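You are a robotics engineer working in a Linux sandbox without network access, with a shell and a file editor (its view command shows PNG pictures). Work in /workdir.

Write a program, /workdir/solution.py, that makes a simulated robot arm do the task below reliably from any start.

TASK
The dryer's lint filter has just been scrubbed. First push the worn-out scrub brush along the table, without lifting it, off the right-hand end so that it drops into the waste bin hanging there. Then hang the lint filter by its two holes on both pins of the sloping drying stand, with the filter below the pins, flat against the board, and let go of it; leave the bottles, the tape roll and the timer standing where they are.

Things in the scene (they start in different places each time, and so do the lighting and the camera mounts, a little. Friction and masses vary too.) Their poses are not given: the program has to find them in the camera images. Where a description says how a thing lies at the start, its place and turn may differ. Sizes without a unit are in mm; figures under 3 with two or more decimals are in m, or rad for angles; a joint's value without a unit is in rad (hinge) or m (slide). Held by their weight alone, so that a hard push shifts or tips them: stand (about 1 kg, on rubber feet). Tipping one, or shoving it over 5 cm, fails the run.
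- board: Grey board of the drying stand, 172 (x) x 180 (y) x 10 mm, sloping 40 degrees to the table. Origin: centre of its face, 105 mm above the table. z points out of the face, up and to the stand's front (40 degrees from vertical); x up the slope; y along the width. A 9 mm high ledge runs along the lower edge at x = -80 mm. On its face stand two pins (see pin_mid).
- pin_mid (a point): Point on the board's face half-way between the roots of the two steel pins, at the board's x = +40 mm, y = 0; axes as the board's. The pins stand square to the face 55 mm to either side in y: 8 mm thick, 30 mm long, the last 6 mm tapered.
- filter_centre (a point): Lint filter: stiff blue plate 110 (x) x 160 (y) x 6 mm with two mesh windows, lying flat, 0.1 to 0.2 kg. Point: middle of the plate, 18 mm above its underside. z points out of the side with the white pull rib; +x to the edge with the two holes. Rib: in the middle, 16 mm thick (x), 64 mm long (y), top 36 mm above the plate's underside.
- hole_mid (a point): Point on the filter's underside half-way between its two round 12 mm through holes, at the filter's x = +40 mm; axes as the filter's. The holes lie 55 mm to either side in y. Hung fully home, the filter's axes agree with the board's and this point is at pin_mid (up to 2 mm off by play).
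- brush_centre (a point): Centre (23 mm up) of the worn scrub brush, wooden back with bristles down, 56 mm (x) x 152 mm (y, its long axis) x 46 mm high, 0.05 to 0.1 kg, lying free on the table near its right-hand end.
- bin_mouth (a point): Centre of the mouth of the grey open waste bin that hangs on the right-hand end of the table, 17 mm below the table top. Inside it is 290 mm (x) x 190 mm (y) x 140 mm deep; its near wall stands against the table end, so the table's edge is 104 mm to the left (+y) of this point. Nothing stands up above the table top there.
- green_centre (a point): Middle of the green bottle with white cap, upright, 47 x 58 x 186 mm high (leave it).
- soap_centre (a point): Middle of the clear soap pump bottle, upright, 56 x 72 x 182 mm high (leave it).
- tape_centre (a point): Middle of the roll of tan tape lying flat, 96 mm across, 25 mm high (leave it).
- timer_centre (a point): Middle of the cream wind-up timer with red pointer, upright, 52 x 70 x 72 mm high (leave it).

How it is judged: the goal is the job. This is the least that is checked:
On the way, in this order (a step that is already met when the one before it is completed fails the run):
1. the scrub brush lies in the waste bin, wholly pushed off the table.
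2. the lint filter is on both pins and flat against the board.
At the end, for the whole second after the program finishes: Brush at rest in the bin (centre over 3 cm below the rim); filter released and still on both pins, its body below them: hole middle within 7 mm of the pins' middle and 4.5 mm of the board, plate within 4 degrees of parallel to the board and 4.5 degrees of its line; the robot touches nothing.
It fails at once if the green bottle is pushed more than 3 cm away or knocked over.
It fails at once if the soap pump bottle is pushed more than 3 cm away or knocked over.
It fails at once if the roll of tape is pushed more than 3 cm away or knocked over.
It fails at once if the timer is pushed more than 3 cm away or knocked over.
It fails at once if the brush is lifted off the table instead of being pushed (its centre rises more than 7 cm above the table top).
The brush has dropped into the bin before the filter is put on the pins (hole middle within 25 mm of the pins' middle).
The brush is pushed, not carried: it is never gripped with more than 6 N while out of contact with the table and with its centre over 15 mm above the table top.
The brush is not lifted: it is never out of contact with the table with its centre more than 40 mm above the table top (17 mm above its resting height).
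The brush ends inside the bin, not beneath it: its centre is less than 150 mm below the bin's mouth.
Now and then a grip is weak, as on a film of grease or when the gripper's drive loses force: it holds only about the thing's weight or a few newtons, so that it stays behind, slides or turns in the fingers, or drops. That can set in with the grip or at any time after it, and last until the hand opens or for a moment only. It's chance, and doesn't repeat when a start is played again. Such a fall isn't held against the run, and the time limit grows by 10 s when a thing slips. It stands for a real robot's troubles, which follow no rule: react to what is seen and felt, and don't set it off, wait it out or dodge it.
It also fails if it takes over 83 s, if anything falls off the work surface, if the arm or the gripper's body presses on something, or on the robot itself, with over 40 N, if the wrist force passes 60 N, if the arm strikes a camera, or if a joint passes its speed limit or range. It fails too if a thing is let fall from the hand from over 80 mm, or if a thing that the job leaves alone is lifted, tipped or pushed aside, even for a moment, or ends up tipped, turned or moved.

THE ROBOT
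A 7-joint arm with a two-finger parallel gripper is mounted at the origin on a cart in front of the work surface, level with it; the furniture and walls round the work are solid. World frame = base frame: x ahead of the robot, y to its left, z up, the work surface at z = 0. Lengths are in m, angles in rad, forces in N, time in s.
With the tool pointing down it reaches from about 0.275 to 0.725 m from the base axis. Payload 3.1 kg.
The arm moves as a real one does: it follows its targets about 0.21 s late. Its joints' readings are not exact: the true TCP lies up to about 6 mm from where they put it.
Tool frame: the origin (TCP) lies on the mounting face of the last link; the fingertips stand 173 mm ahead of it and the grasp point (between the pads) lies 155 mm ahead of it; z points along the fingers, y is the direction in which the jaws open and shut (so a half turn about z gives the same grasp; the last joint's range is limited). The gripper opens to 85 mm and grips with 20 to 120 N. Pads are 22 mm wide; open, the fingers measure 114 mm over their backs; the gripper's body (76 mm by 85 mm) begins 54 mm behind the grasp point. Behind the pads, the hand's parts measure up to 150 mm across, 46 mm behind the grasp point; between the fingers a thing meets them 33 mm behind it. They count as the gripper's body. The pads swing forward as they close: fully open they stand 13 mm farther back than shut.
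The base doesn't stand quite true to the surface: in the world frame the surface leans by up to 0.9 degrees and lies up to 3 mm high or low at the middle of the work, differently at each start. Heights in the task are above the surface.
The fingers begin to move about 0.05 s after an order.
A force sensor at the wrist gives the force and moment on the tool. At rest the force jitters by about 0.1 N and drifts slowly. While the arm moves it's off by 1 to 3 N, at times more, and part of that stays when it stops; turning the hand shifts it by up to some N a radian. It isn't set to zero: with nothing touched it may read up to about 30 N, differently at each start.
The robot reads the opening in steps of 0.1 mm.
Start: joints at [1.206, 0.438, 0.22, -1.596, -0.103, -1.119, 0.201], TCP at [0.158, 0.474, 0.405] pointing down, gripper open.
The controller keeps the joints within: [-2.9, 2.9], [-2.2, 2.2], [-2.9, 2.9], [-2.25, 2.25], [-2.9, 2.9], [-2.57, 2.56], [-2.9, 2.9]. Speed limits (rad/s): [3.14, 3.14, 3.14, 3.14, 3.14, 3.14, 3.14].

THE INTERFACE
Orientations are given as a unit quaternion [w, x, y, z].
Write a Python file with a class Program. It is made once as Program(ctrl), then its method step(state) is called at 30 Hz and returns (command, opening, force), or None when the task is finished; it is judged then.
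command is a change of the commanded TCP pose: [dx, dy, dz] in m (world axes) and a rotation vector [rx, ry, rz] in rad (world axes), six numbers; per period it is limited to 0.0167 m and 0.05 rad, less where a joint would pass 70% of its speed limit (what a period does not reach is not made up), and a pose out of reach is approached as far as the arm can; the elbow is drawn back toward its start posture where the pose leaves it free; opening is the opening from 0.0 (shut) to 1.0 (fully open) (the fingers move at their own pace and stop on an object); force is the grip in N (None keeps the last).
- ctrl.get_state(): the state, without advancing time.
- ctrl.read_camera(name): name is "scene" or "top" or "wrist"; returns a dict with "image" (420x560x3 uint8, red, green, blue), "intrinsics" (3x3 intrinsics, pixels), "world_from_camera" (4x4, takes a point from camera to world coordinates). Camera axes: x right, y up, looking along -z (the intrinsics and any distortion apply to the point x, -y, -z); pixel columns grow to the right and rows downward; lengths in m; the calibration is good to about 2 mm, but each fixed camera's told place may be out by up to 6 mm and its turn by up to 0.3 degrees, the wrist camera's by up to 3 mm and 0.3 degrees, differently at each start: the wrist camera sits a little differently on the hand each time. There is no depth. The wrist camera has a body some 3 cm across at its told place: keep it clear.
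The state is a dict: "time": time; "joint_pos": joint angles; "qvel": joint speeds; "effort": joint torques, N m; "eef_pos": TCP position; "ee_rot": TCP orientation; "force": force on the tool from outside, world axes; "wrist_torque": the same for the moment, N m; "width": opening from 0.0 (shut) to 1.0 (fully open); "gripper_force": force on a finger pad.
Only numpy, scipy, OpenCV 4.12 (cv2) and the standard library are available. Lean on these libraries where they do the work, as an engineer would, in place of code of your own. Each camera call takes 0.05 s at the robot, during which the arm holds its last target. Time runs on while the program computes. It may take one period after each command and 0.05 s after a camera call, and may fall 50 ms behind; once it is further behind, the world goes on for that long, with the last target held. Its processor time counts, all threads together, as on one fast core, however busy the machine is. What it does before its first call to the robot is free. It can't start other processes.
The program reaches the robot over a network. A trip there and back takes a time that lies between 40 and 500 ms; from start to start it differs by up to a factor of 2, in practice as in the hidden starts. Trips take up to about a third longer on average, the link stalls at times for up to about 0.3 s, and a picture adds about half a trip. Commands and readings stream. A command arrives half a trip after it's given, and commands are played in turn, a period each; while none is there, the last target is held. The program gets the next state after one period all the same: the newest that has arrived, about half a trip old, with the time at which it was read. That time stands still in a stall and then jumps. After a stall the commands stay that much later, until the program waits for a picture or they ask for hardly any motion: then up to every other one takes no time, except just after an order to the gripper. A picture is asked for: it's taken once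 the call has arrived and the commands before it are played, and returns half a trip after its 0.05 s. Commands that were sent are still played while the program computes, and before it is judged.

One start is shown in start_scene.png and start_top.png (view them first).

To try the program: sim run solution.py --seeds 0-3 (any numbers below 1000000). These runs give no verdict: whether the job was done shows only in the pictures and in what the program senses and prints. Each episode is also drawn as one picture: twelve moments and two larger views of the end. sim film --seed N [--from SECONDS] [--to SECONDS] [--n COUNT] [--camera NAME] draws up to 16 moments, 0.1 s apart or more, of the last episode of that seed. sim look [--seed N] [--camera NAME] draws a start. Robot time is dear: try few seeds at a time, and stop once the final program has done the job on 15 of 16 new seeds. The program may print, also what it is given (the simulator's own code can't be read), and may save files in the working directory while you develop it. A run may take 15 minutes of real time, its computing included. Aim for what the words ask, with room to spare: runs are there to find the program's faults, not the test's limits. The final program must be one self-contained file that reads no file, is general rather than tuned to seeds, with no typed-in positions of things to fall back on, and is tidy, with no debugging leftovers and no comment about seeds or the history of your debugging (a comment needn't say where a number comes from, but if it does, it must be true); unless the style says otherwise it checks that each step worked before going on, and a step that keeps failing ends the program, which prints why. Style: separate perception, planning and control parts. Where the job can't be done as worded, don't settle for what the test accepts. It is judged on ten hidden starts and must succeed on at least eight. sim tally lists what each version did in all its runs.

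View /workdir/start_scene.png

View /workdir/start_top.png

```bash
cd /workdir; ls -la; sim --help; nproc; python3 -V; python3 -c "import scipy,numpy;print(scipy.__version__,numpy.__version__)"
```

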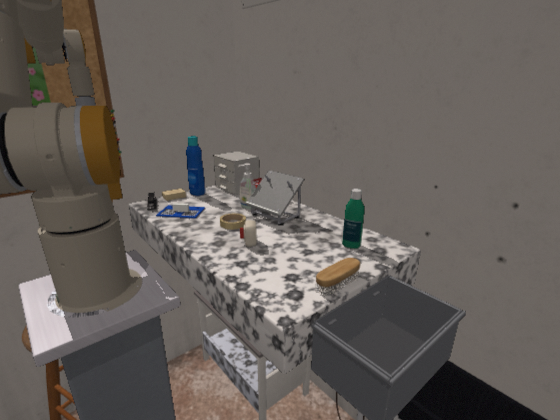

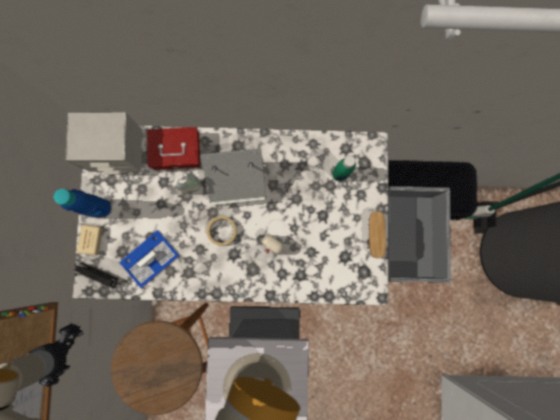

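```text
total 616
drwxr-xr-x  3 agent agent   4096 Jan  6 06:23 .
drwxr-xr-x 23 root  root    4096 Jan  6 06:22 ..
drwxr-xr-x  2 agent agent   4096 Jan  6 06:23 pics
-rw-r--r--  1 agent agent 306042 Jan  1  1970 start_scene.png
-rw-r--r--  1 agent agent 311232 Jan  1  1970 start_top.png
usage: sim [-h] {run,look,film,tally} ...

positional arguments:
  {run,look,film,tally}

options:
  -h, --help            show this help message and exit
4
Python 3.13.15
1.16.1 2.3.5
```

```bash
cd /workdir; for c in run look film tally; do sim $c --help; done; ls pics; time sim look --seed 1; time sim look --seed 1 --camera wrist; ls pics
```

```text
usage: sim run [-h] [--seeds SEEDS] [--film] program

positional arguments:
  program

options:
  -h, --help     show this help message and exit
  --seeds SEEDS
  --film
usage: sim look [-h] [--seed SEED] [--camera CAMERA]

options:
  -h, --help       show this help message and exit
  --seed SEED
  --camera CAMERA
usage: sim film [-h] [--seed SEED] [--from START] [--to STOP] [--n N]
                [--camera CAMERA]

options:
  -h, --help       show this help message and exit
  --seed SEED
  --from START
  --to STOP
  --n N
  --camera CAMERA
usage: sim tally [-h] [program]

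positional arguments:
  program

options:
  -h, --help  show this help message and exit
picture: /workdir/pics/look_1.png
picture: /workdir/pics/look_2.png
look_1.png
look_2.png

real	0m11.011s
user	0m0.073s
sys	0m0.012s

real	0m3.358s
user	0m0.055s
sys	0m0.029s
```

View /workdir/pics/look_1.png

View /workdir/pics/look_2.png

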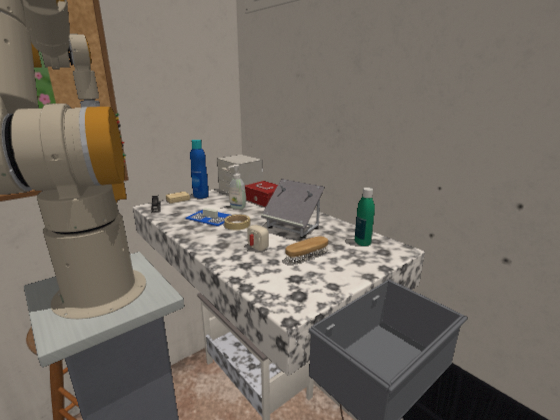

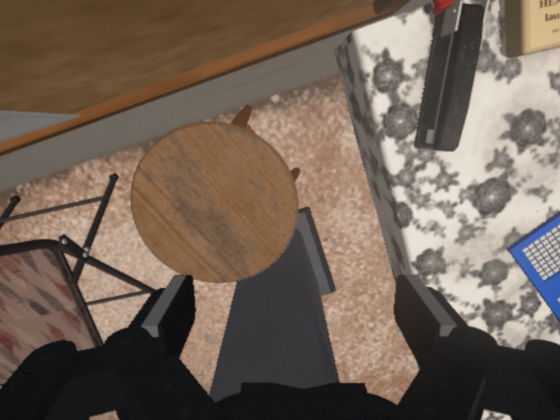

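```bash
cd /workdir; mkdir -p dev data; cat > dev/dump.py <<'E'
import numpy as np, pickle, time, os
class Program:
    def __init__(s, ctrl):
        s.c=ctrl
    def step(s, st):
        np.set_printoptions(precision=4,suppress=True)
        print(st)
        d={'st':st}
        for n in ('scene','top','wrist'):
            r=s.c.read_camera(n); d[n]=r
            print(n,{k:v for k,v in r.items() if k!='image'}, s.c.get_state()['time'])
        k=len([f for f in os.listdir('/workdir/data') if f.startswith('d0_')])
        pickle.dump(d,open(f'/workdir/data/d0_{int(time.time()*1000)%10**8}.pkl','wb'))
        return None
E
time sim run dev/dump.py --seeds 0-1; ls data pics
```

```text
seed 0: ran (1.82 s)
  peaks (forces smoothed over 0.04 s; joint_speed as a share of its limit): {'wrist_N': 0.3, 'joint_speed': 0.0}
  printed:
    {'time': 0.0, 'joint_pos': array([ 1.2064,  0.4452,  0.2207, -1.596 , -0.1017, -1.1194,  0.2013]), 'qvel': array([-0.0075, -0.0033, -0.0071,  0.0014, -0.002 ,  0.0018,  0.0006]), 'effort': array([ -0.0337, -62.8391,  -3.5304,  30.9443,  -1.8613,  -0.0193,
             0.0322]), 'eef_pos': array([0.1571, 0.4749, 0.4008]), 'ee_rot': array([ 0.0016,  0.8109,  0.5852, -0.0037]), 'force': array([  6.057 ,  11.6429, -19.502 ]), 'wrist_torque': array([ 0.2875, -0.3637, -0.1296]), 'gripper_force': 0.0, 'width': 0.999344262295082}
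    scene {'intrinsics': array([[332.9868,   0.    , 275.2807],
           [  0.    , 332.9868, 212.148 ],
           [  0.    ,   0.    ,   1.    ]]), 'world_from_camera': array([[ 0.7722,  0.247 , -0.5855, -0.1253],
           [-0.6344,  0.2472, -0.7324, -0.8584],
           [-0.0362,  0.937 ,  0.3475,  0.4761],
           [ 0.    ,  0.    ,  0.    ,  1.    ]])} 0.1333
    top {'intrinsics': array([[434.8248,   0.    , 281.2341],
           [  0.    , 434.8248, 217.4412],
           [  0.    ,   0.    ,   1.    ]]), 'world_from_camera': array([[ 0.0027,  0.9941, -0.1081,  0.3967],
           [-1.    ,  0.0019, -0.0067, -0.0362],
           [-0.0065,  0.1081,  0.9941,  1.4034],
           [ 0.    ,  0.    ,  0.    ,  1.    ]])} 0.2667
    wrist {'intrinsics': array([[341.5147,   0.    , 282.9555],
           [  0.    , 341.5147, 211.1888],
           [  0.    ,   0.    ,   1.    ]]), 'world_from_camera': array([[ 0.9488,  0.3004,  0.0971,  0.1729],
           [-0.3157,  0.9049,  0.2856,  0.5482],
           [-0.002 , -0.3016,  0.9534,  0.3699],
           [ 0.    ,  0.    ,  0.    ,  1.    ]])} 0.4833
seed 1: ran (1.82 s)
  peaks (forces smoothed over 0.04 s; joint_speed as a share of its limit): {'wrist_N': 0.29, 'joint_speed': 0.0}
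  printed:
    {'time': 0.0, 'joint_pos': array([ 1.2065,  0.4451,  0.2207, -1.596 , -0.1017, -1.1194,  0.2013]), 'qvel': array([-0.0071, -0.0028, -0.0047,  0.0026, -0.0017,  0.0016,  0.0008]), 'effort': array([ -1.3304, -61.921 ,  -3.5326,  31.1568,  -1.8723,  -0.0563,
             0.0317]), 'eef_pos': array([0.157 , 0.4749, 0.4009]), 'ee_rot': array([ 0.0016,  0.8108,  0.5853, -0.0036]), 'force': array([  1.7342, -11.0985,  -5.0288]), 'wrist_torque': array([-0.122 ,  0.0317, -0.1276]), 'gripper_force': 0.0, 'width': 0.999344262295082}
    scene {'intrinsics': array([[332.9868,   0.    , 275.2807],
           [  0.    , 332.9868, 212.148 ],
           [  0.    ,   0.    ,   1.    ]]), 'world_from_camera': array([[ 0.773 ,  0.2392, -0.5875, -0.1032],
           [-0.6342,  0.2734, -0.7232, -0.8356],
           [-0.0124,  0.9317,  0.363 ,  0.4912],
           [ 0.    ,  0.    ,  0.    ,  1.    ]])} 0.125
    top {'intrinsics': array([[434.8248,   0.    , 281.2341],
           [  0.    , 434.8248, 217.4412],
           [  0.    ,   0.    ,   1.    ]]), 'world_from_camera': array([[-0.0192,  0.9973, -0.0715,  0.4135],
           [-0.9998, -0.0187,  0.0074, -0.034 ],
           [ 0.0061,  0.0716,  0.9974,  1.3975],
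           [ 0.    ,  0.    ,  0.    ,  1.    ]])} 0.3167
    wrist {'intrinsics': array([[341.5147,   0.    , 282.9555],
           [  0.    , 341.5147, 211.1888],
           [  0.    ,   0.    ,   1.    ]]), 'world_from_camera': array([[ 0.9489,  0.3003,  0.097 ,  0.1728],
           [-0.3156,  0.9049,  0.2855,  0.5482],
           [-0.0021, -0.3015,  0.9534,  0.3699],
           [ 0.    ,  0.    ,  0.    ,  1.    ]])} 0.4667
2 run
data:
d0_16645190.pkl
d0_16646963.pkl

pics:
look_1.png
look_2.png

real	0m12.696s
user	0m0.068s
sys	0m0.019s
```

```bash
cd /workdir; for s in 2 3 4 5 6 7 8 9 10 11 12 13; do sim look --seed $s --camera top; done; python3 -c "
import cv2,numpy as np
ims=[cv2.imread(f'pics/look_{i}.png') for i in range(3,15)]
print(ims[0].shape)
ims=[cv2.resize(i[90:340,40:490],None,fx=1.4,fy=1.4,interpolation=cv2.INTER_CUBIC) for i in ims]
cv2.imwrite('dev/m.png',np.vstack([np.hstack(ims[i:i+3]) for i in range(0,12,3)]))"
```

View /workdir/dev/m.png

```text
picture: /workdir/pics/look_3.png
picture: /workdir/pics/look_4.png
picture: /workdir/pics/look_5.png
picture: /workdir/pics/look_6.png
picture: /workdir/pics/look_7.png
picture: /workdir/pics/look_8.png
picture: /workdir/pics/look_9.png
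picture: /workdir/pics/look_10.png
picture: /workdir/pics/look_11.png
picture: /workdir/pics/look_12.png
picture: /workdir/pics/look_13.png
picture: /workdir/pics/look_14.png
(420, 560, 3)
```

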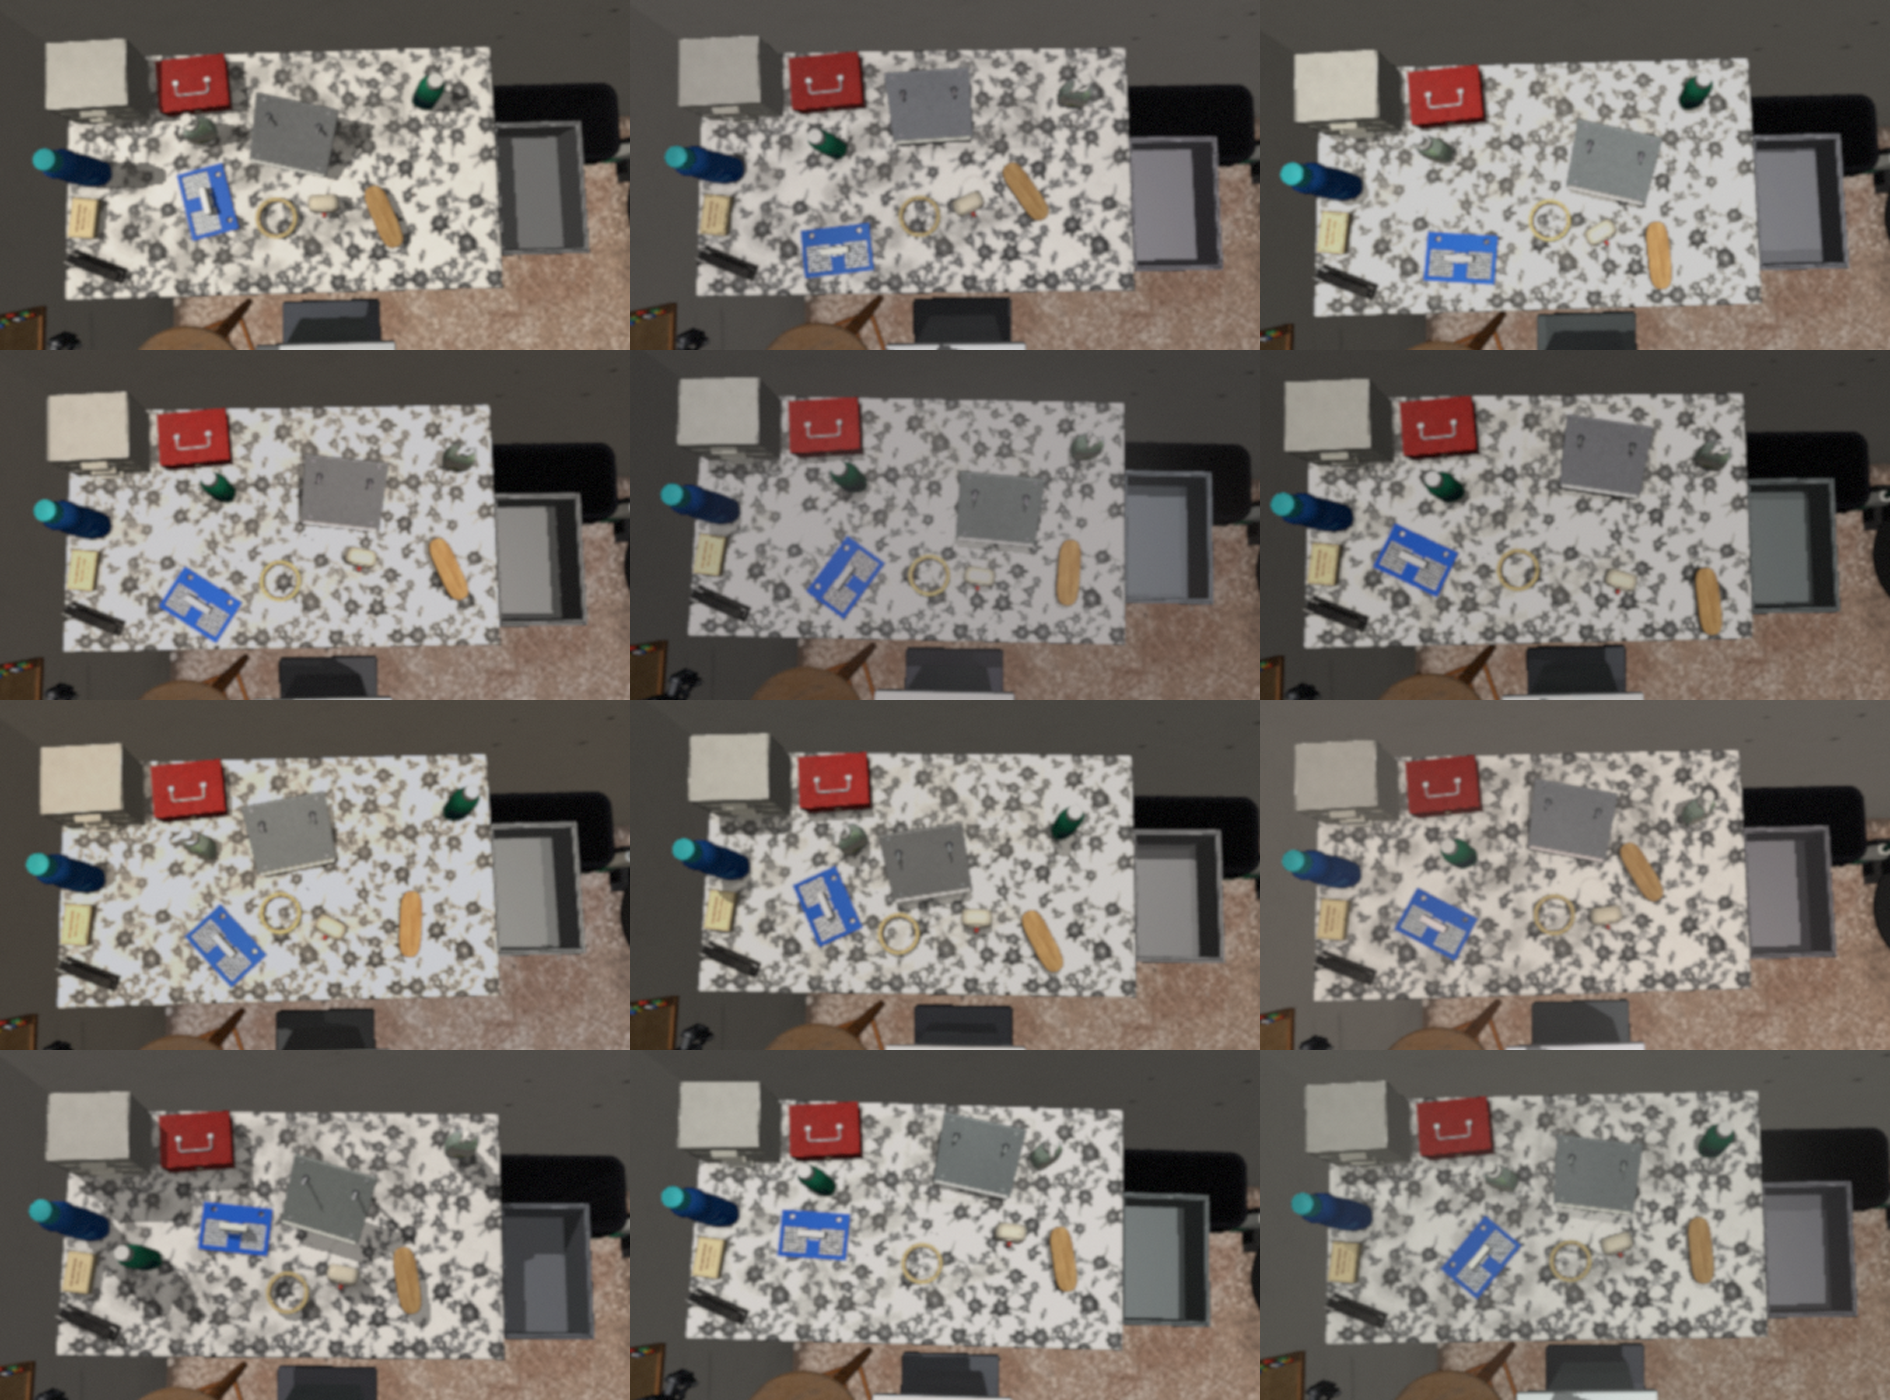

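```bash
cd /workdir; cat > dev/explore.py <<'E'
import numpy as np, pickle, time, os
from scipy.spatial.transform import Rotation as Rot
def down(yaw): return Rot.from_euler('z',yaw)*Rot.from_euler('x',np.pi)
def q2r(q): return Rot.from_quat(q,scalar_first=True)
class Program:
    def __init__(s, ctrl):
        s.c=ctrl; s.g=s.run(); s.log=[]; s.pics=[]; s.op=1.0
    def step(s, st):
        s.st=st
        try: c=next(s.g)
        except StopIteration:
            pickle.dump({'log':s.log,'pics':s.pics},open(f'/workdir/data/e1_{int(time.time()*1000)%10**9}.pkl','wb')); return None
        s.log.append((st,s.p.copy(),s.R.as_rotvec()))
        return c,s.op,40
    def pic(s,n):
        r=s.c.read_camera(n); r['name']=n; r['st']=s.c.get_state(); s.pics.append(r)
    def move(s,p,R,v=0.35,w=1.2,wait=18):
        p=np.array(p,float); d=p-s.p; r=(R*s.R.inv()).as_rotvec()
        n=int(30*max(1.5*np.linalg.norm(d)/v,1.5*np.linalg.norm(r)/w,0.3))
        u=np.linspace(0,1,n+1); u=u*u*(3-2*u)
        for du in np.diff(u):
            s.p=s.p+d*du; s.R=Rot.from_rotvec(r*du)*s.R
            yield np.r_[d,r]*du
        for i in range(wait): yield np.zeros(6)
        print(round(s.st['time'],2),'err',np.round(1000*(s.st['eef_pos']-s.p),1),np.round(np.degrees((q2r(s.st['ee_rot'])*s.R.inv()).as_rotvec()),2),np.round(s.st['joint_pos'],2),np.round(s.st['force'],1))
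    def run(s):
        s.p=s.st['eef_pos'].copy(); s.R=q2r(s.st['ee_rot'])
        s.pic('top'); s.pic('scene')
        yield from s.move([0.40,0.25,0.48],down(0)); s.pic('wrist')
        yield from s.move([0.45,0.0,0.48],down(0)); s.pic('wrist')
        yield from s.move([0.45,-0.25,0.48],down(0)); s.pic('wrist')
        s.op=0.2
        yield from s.move([0.42,-0.03,0.36],Rot.from_euler('y',-0.7)*down(np.pi/2)); s.pic('wrist')
        yield from s.move([0.42,-0.03,0.36],Rot.from_euler('y',-0.7)*down(np.pi/2),wait=30); s.pic('wrist')
E
time sim run dev/explore.py --seeds 2-3; ls data pics
```

```text
seed 2: ran (12.17 s)
  peaks (forces smoothed over 0.04 s; joint_speed as a share of its limit): {'wrist_N': 1.42, 'joint_speed': 0.34}
  printed:
    2.5 err [1.  0.9 3. ] [-0.06 -0.38  0.03] [ 0.69  0.38 -0.02 -1.45  0.   -1.31  0.67] [ -1.1  -4.8 -17.1]
    4.33 err [1.  1.  4.1] [ 0.02 -0.53  0.06] [ 0.14  0.33 -0.02 -1.52  0.01 -1.28  0.12] [ -0.6  -4.8 -16.8]
    6.15 err [0.2 1.4 4.3] [-0.1  -0.47  0.02] [-0.44  0.45  0.07 -1.33 -0.03 -1.36 -0.37] [ -1.   -4.3 -16.8]
    9.15 err [-0.5 -0.2  3.9] [ 0.34 -0.16  0.37] [ 0.21  0.3  -0.16 -2.24 -0.08  0.1  -1.41] [ -0.6  -4.7 -16.7]
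    10.62 err [ 0.5 -0.4  3.9] [ 0.35 -0.1   0.27] [ 0.18  0.29 -0.12 -2.21  0.06  0.06 -1.56] [ -0.7  -4.5 -16.5]
seed 3: ran (12.23 s)
  peaks (forces smoothed over 0.04 s; joint_speed as a share of its limit): {'wrist_N': 1.4, 'joint_speed': 0.34}
  printed:
    2.47 err [ 0.6  1.  -0.4] [-0.02  0.03  0.06] [ 0.69  0.39 -0.02 -1.45  0.01 -1.3   0.67] [ 5.5 -0.9  0.1]
    4.35 err [0.8 1.2 0.5] [ 0.02 -0.12  0.07] [ 0.14  0.33 -0.02 -1.52  0.01 -1.28  0.12] [ 5.2 -1.   0.1]
    6.23 err [0.8 0.9 0.3] [-0.08 -0.04  0.15] [-0.45  0.45  0.08 -1.33 -0.04 -1.35 -0.37] [ 5.3 -0.7  0.4]
    9.12 err [-0.1  0.3  0.3] [-0.   -0.09  0.15] [ 0.25  0.33 -0.2  -2.24 -0.12  0.12 -1.37] [ 5.5 -0.3  0.2]
    10.7 err [ 0.5 -0.2  0.2] [ 0.02 -0.08  0.01] [ 0.21  0.31 -0.15 -2.21  0.06  0.08 -1.55] [ 5.3 -0.1  0.4]
seed 2 drawn, picture: /workdir/pics/film_4_2.png
seed 3 drawn, picture: /workdir/pics/film_4_3.png
2 run
data:
d0_16645190.pkl
d0_16646963.pkl
e1_216888182.pkl
e1_216890746.pkl

pics:
film_4_2.png
film_4_3.png
look_1.png
look_10.png
look_11.png
look_12.png
look_13.png
look_14.png
look_2.png
look_3.png
look_4.png
look_5.png
look_6.png
look_7.png
look_8.png
look_9.png

real	0m47.292s
user	0m0.077s
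sys	0m0.020s
```

```bash
cd /workdir; python3 -c "
import pickle,cv2,numpy as np,glob
rows=[]
for f in sorted(glob.glob('data/e1_*')):
    d=pickle.load(open(f,'rb')); p=[x['image'][...,::-1] for x in d['pics']]
    rows+= [np.hstack(p[2:5]),np.hstack([p[6],p[0],p[1]])]
cv2.imwrite('dev/m.png',np.vstack(rows))"
```

View /workdir/dev/m.png

View /workdir/pics/film_4_2.png

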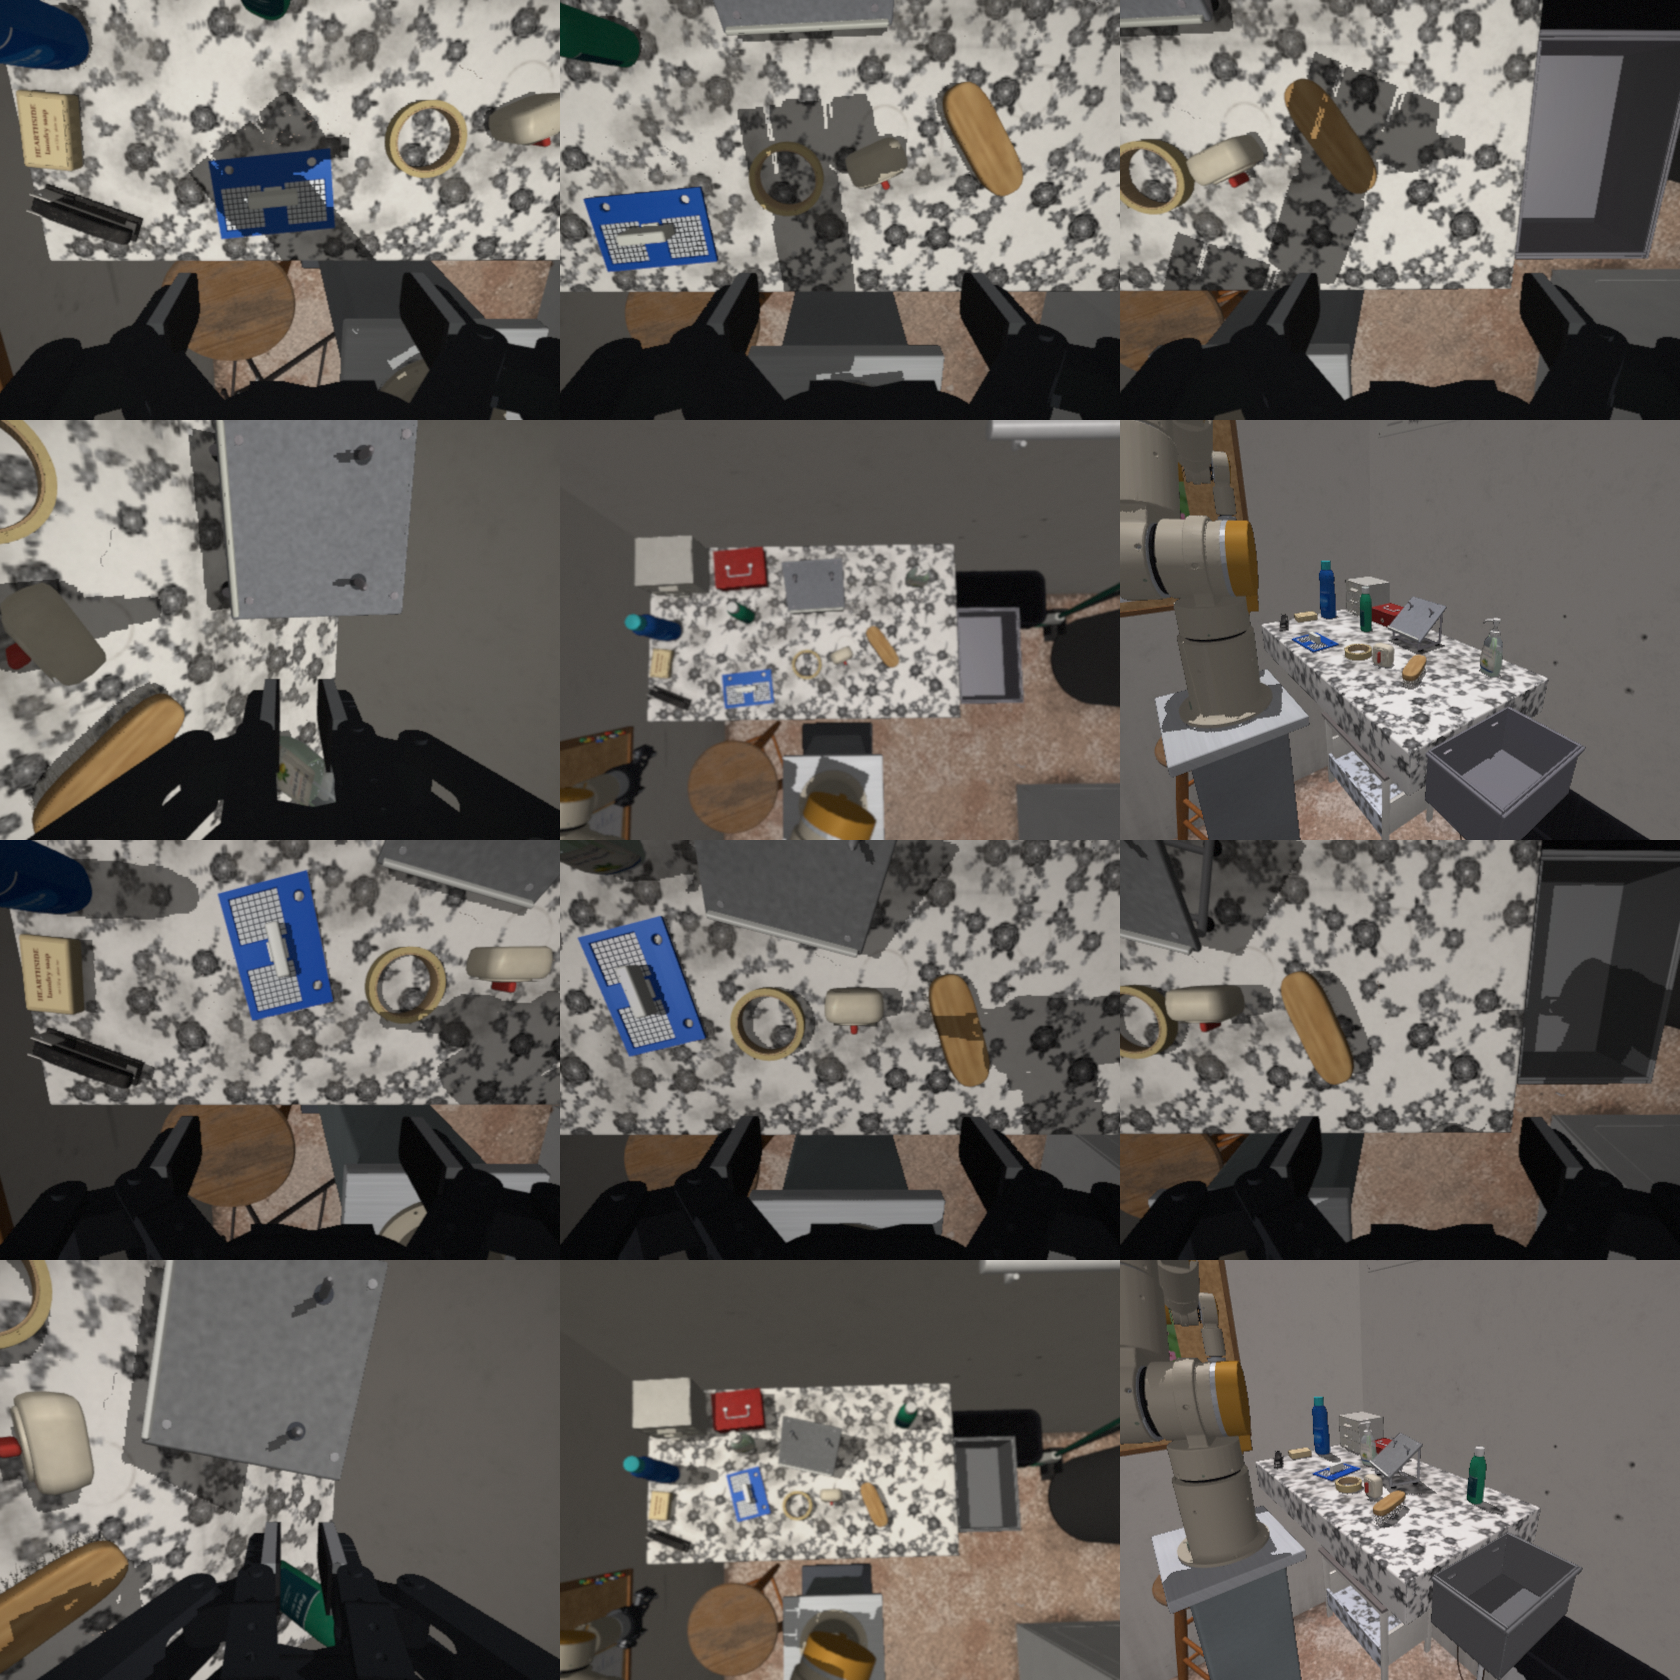

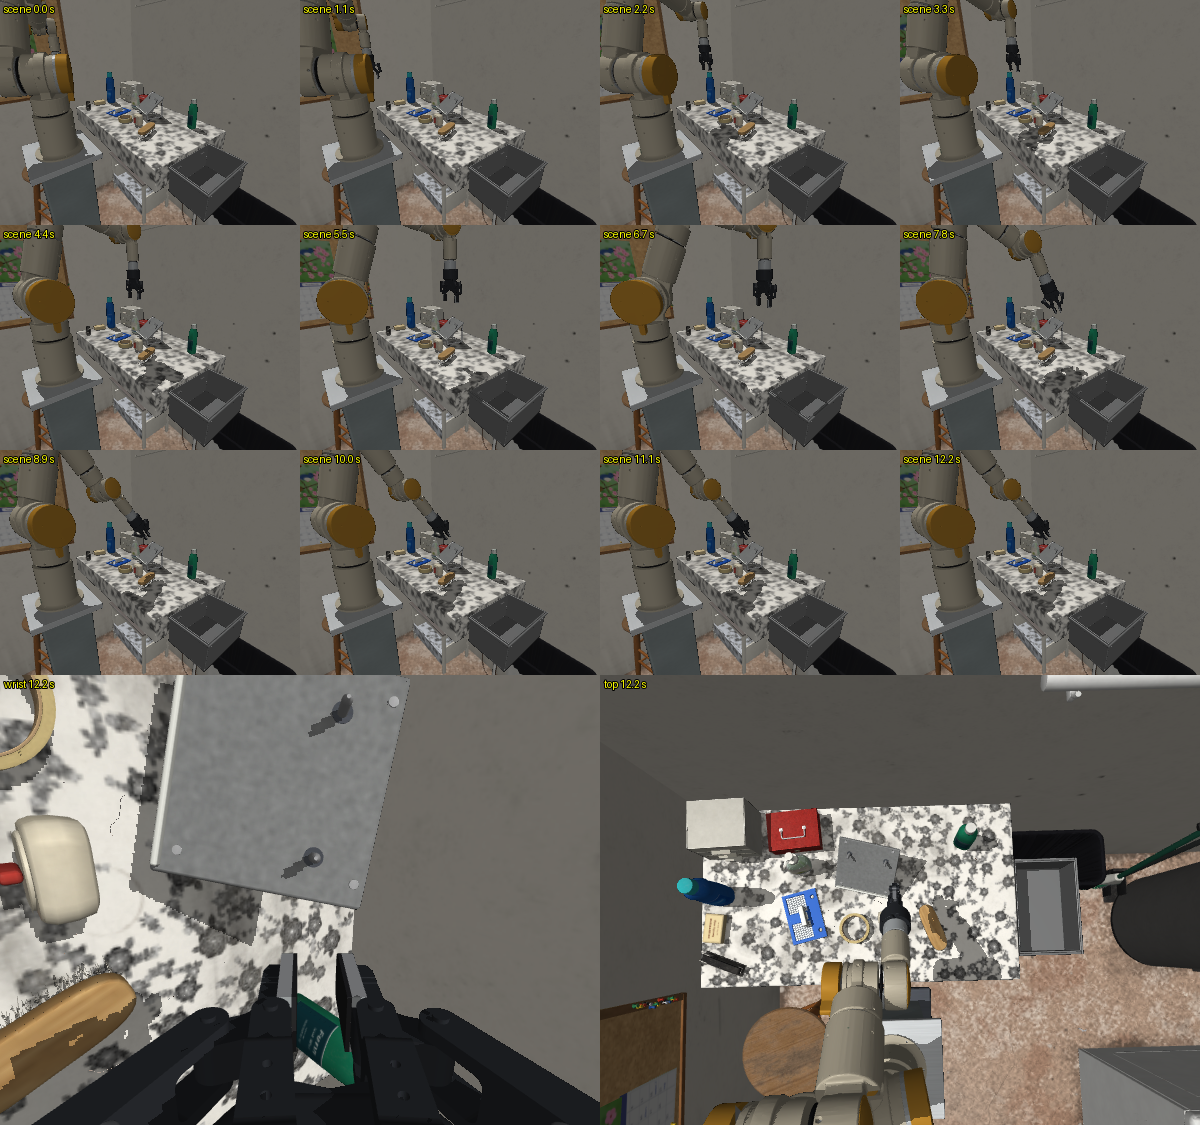

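```bash
cd /workdir; cat > dev/kin.py <<'E'
import pickle,glob,numpy as np
from scipy.spatial.transform import Rotation as Rot
from scipy.optimize import least_squares
L=sum([pickle.load(open(f,'rb'))['log'] for f in glob.glob('data/e1_*')],[])[::5]
Q=np.array([l[0]['joint_pos'] for l in L]);P=np.array([l[0]['eef_pos'] for l in L]);R=Rot.from_quat([l[0]['ee_rot'] for l in L],scalar_first=True)
def fk(q,d,sg):
    R=np.eye(3);p=np.zeros(3)
    for i,ax in enumerate('zyzyzyz'):
        p=p+R@np.array([d[7+i],d[14+i],d[i]]); R=R@Rot.from_euler(ax,sg[i]*q[i]).as_matrix()
    return p,R
sg=[1,1,1,-1,1,-1,1]
for k in (0,30,60): 
    p,r=fk(Q[k],np.zeros(21),sg); print(np.round(r.T@R[k].as_matrix(),3))
def res(d): return np.r_[np.concatenate([fk(q,d,sg)[0]-p for q,p in zip(Q,P)]),1e-4*d[7:],1e-4*d[[0,2,4]]]
s=least_squares(res,np.zeros(21)); print(np.round(s.x.reshape(3,7),4),np.abs(s.fun).max())
E
python3 dev/kin.py; sed -i 's/^        print(st)//; s/^            print(n,.*//' dev/dump.py; sim run dev/dump.py --seeds 4-19 | grep -c ran
```

```text
[[-1. -0. -0.]
 [ 0. -1. -0.]
 [-0. -0.  1.]]
[[-1. -0. -0.]
 [ 0. -1. -0.]
 [-0. -0.  1.]]
[[-1. -0.  0.]
 [ 0. -1.  0.]
 [ 0.  0.  1.]]
[[-0.      0.366  -0.      0.4167 -0.      0.3268  0.1869]
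 [-0.     -0.     -0.     -0.     -0.      0.     -0.    ]
 [-0.      0.0597  0.0597 -0.0497 -0.0497 -0.037  -0.037 ]] 5.969999944334005e-06
16
```

```bash
cd /workdir; cat > dev/common.py <<'E'
import pickle,glob,numpy as np,cv2
np.set_printoptions(precision=3,suppress=True,linewidth=150)
def load(pat): return [pickle.load(open(f,'rb')) for f in sorted(glob.glob('/workdir/data/'+pat))]
def grid(ims,n,fn='/workdir/dev/m.png',rgb=True):
    ims=[np.dstack([i]*3) if i.ndim==2 else i for i in ims]
    while len(ims)%n: ims.append(np.zeros_like(ims[0]))
    m=np.vstack([np.hstack(ims[i:i+n]) for i in range(0,len(ims),n)])
    cv2.imwrite(fn,m[...,::-1] if rgb else m)
E
cat > dev/t1.py <<'E'
from common import *
ims=[]
for d in load('d0_*'):
    r=d['top'];T=r['world_from_camera']@np.diag([1,-1,-1,1]);P=r['intrinsics']@np.linalg.inv(T)[:3]
    s=.003
    A=np.array([[0,-s,.85],[-s,0,.65],[0,0,0],[0,0,1]])
    im=cv2.warpPerspective(r['image'],P@A,(470,230),flags=cv2.WARP_INVERSE_MAP|cv2.INTER_CUBIC)
    for x in np.arange(.2,.81,.1):
        for y in np.arange(-.7,.61,.1): cv2.circle(im,(int(round((.65-y)/s)),int(round((.85-x)/s))),2 if abs(y)<.01 or abs(x-.5)<.01 else 1,(255,0,255),-1)
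    ims.append(im)
grid(ims,4)
E
cd dev; python3 t1.py
```

View /workdir/dev/m.png

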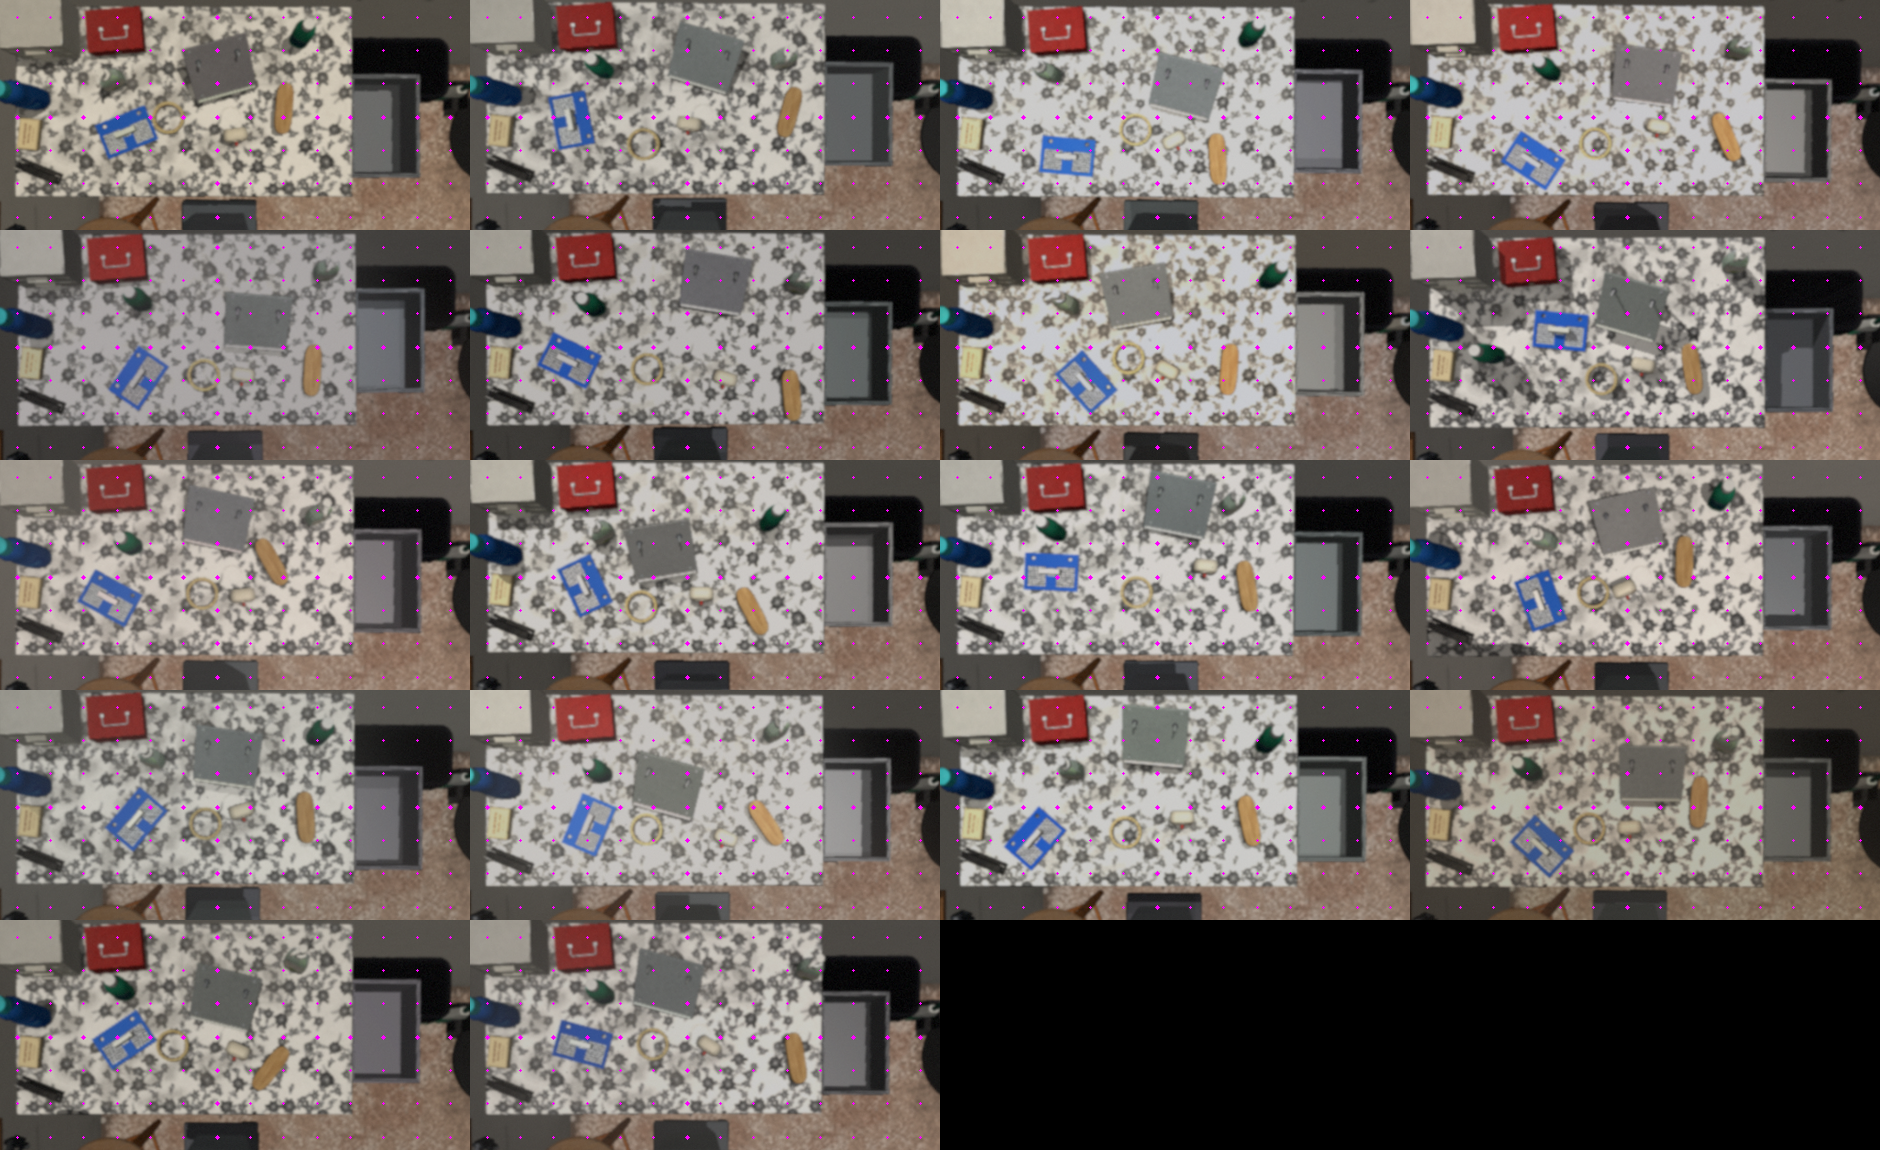

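```bash
cd /workdir; python3 - <<'E'
s=open('dev/explore.py').read()
s=s[:s.index("        yield from s.move([0.40,0.25")].replace('e1_','e2_')
s+='''        T=Rot.from_euler('y',-0.31)*down(0)
        for y in (0.27,0.20,-0.10,-0.17):
            yield from s.move([0.34,y,0.55],T,wait=12); s.pic('wrist')
        if REACH:
            s.op=0.2
            for yaw,y in ((0,0.0),(0.3,-0.05),(-0.3,0.03)):
                R=Rot.from_euler('z',yaw)*Rot.from_euler('y',-0.698)*down(np.pi/2)
                for so in (0.12,0.05,0.0):
                    yield from s.move(np.array([0.55,y,0.105])-R.apply([0,0,0.173+so]),R,v=0.25 if so>0.1 else 0.06); s.pic('wrist')
'''
open('dev/explore2.py','w').write('REACH=True\n'+s)
open('dev/explore3.py','w').write('REACH=False\n'+s)
E
sim run dev/explore2.py --seeds 3; sim run dev/explore3.py --seeds 9-12 | grep ran; python3 -c "
import sys; sys.path.insert(0,'dev')
from common import *
grid([p['image'] for d in load('e2_*') for p in (d['pics'][2],d['pics'][4],d['pics'][5])],3)"
```

View /workdir/dev/m.png

```text
seed 3: ran (27.92 s)
  peaks (forces smoothed over 0.04 s; joint_speed as a share of its limit): {'wrist_N': 2.07, 'joint_speed': 0.69}
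  printed:
    2.33 err [-0.4 -0.5 -0.7] [-0.08  0.07  0.22] [ 1.01  0.2  -0.14 -1.58 -0.23 -1.17  0.94] [ 5.9 -1.3  0.4]
    3.23 err [0.6 3.6 1.3] [-0.14 -0.11 -0.12] [ 0.92  0.1  -0.16 -1.68 -0.22 -1.14  0.84] [ 5.7 -1.1  0.4]
    5.1 err [-1.8  0.5  0.4] [ 0.   -0.29 -0.31] [ 0.26  0.05 -0.41 -1.69  0.07 -1.1  -0.16] [ 5.8 -1.3  0.4]
    6.03 err [-1.4  2.6  0.4] [-0.21  0.04 -0.25] [-0.04  0.11 -0.36 -1.61  0.16 -1.14 -0.43] [ 5.2 -1.   0.2]
    8.81 err [ 0.7 -4.7  6.1] [ 1.09  0.32 -1.85] [ 0.17  0.24 -0.09 -2.25  0.9   0.05 -2.35] [ 5.4 -0.2  0.3]
    11.38 err [ 2.1 -2.5 15.2] [ 0.96  1.07 -2.17] [ 0.03  0.39  0.12 -2.25  0.68  0.22 -2.12] [5.3 0.  0.4]
    13.42 err [ 2.1 -2.3 15.2] [ 0.96  1.07 -2.14] [ 0.05  0.54  0.11 -2.2   0.5   0.32 -1.93] [ 5.2 -0.1  0.2]
    14.93 err [29.8 26.7 -6. ] [-0.17  2.3  -7.62] [-0.67  0.22  0.5  -2.25  0.98 -0.15 -2.87] [ 5.  -0.2  0.4]
    17.75 err [28.6 25.6 -3.9] [-0.02  2.43 -7.27] [-0.73  0.4   0.7  -2.23  0.99  0.06 -2.9 ] [ 5.5 -0.1  0.4]
    19.78 err [28.7 26.1 -3.8] [-0.02  2.42 -7.2 ] [-0.68  0.55  0.71 -2.16  0.96  0.16 -2.9 ] [ 5.4 -0.4  0.4]
    21.81 err [28.7 25.  -4.6] [ 1.06  2.17 -6.89] [-0.11  0.28  0.59 -2.15  1.91  0.67 -2.87] [ 5.8 -0.2  0.7]
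    24.34 err [28.8 25.8 -3.8] [ 1.28  1.98 -7.19] [-0.07  0.48  0.53 -2.06  1.69  0.67 -2.72] [5.5 0.1 0.2]
    26.37 err [29.1 25.9 -3.7] [ 1.26  1.92 -7.04] [ 0.01  0.62  0.37 -1.95  1.6   0.6  -2.67] [ 5.6 -0.2  0.1]
seed 3 drawn, picture: /workdir/pics/film_21_3.png
1 run
seed 9: ran (7.75 s)
seed 10: ran (7.96 s)
seed 11: ran (7.69 s)
seed 12: ran (7.57 s)
```

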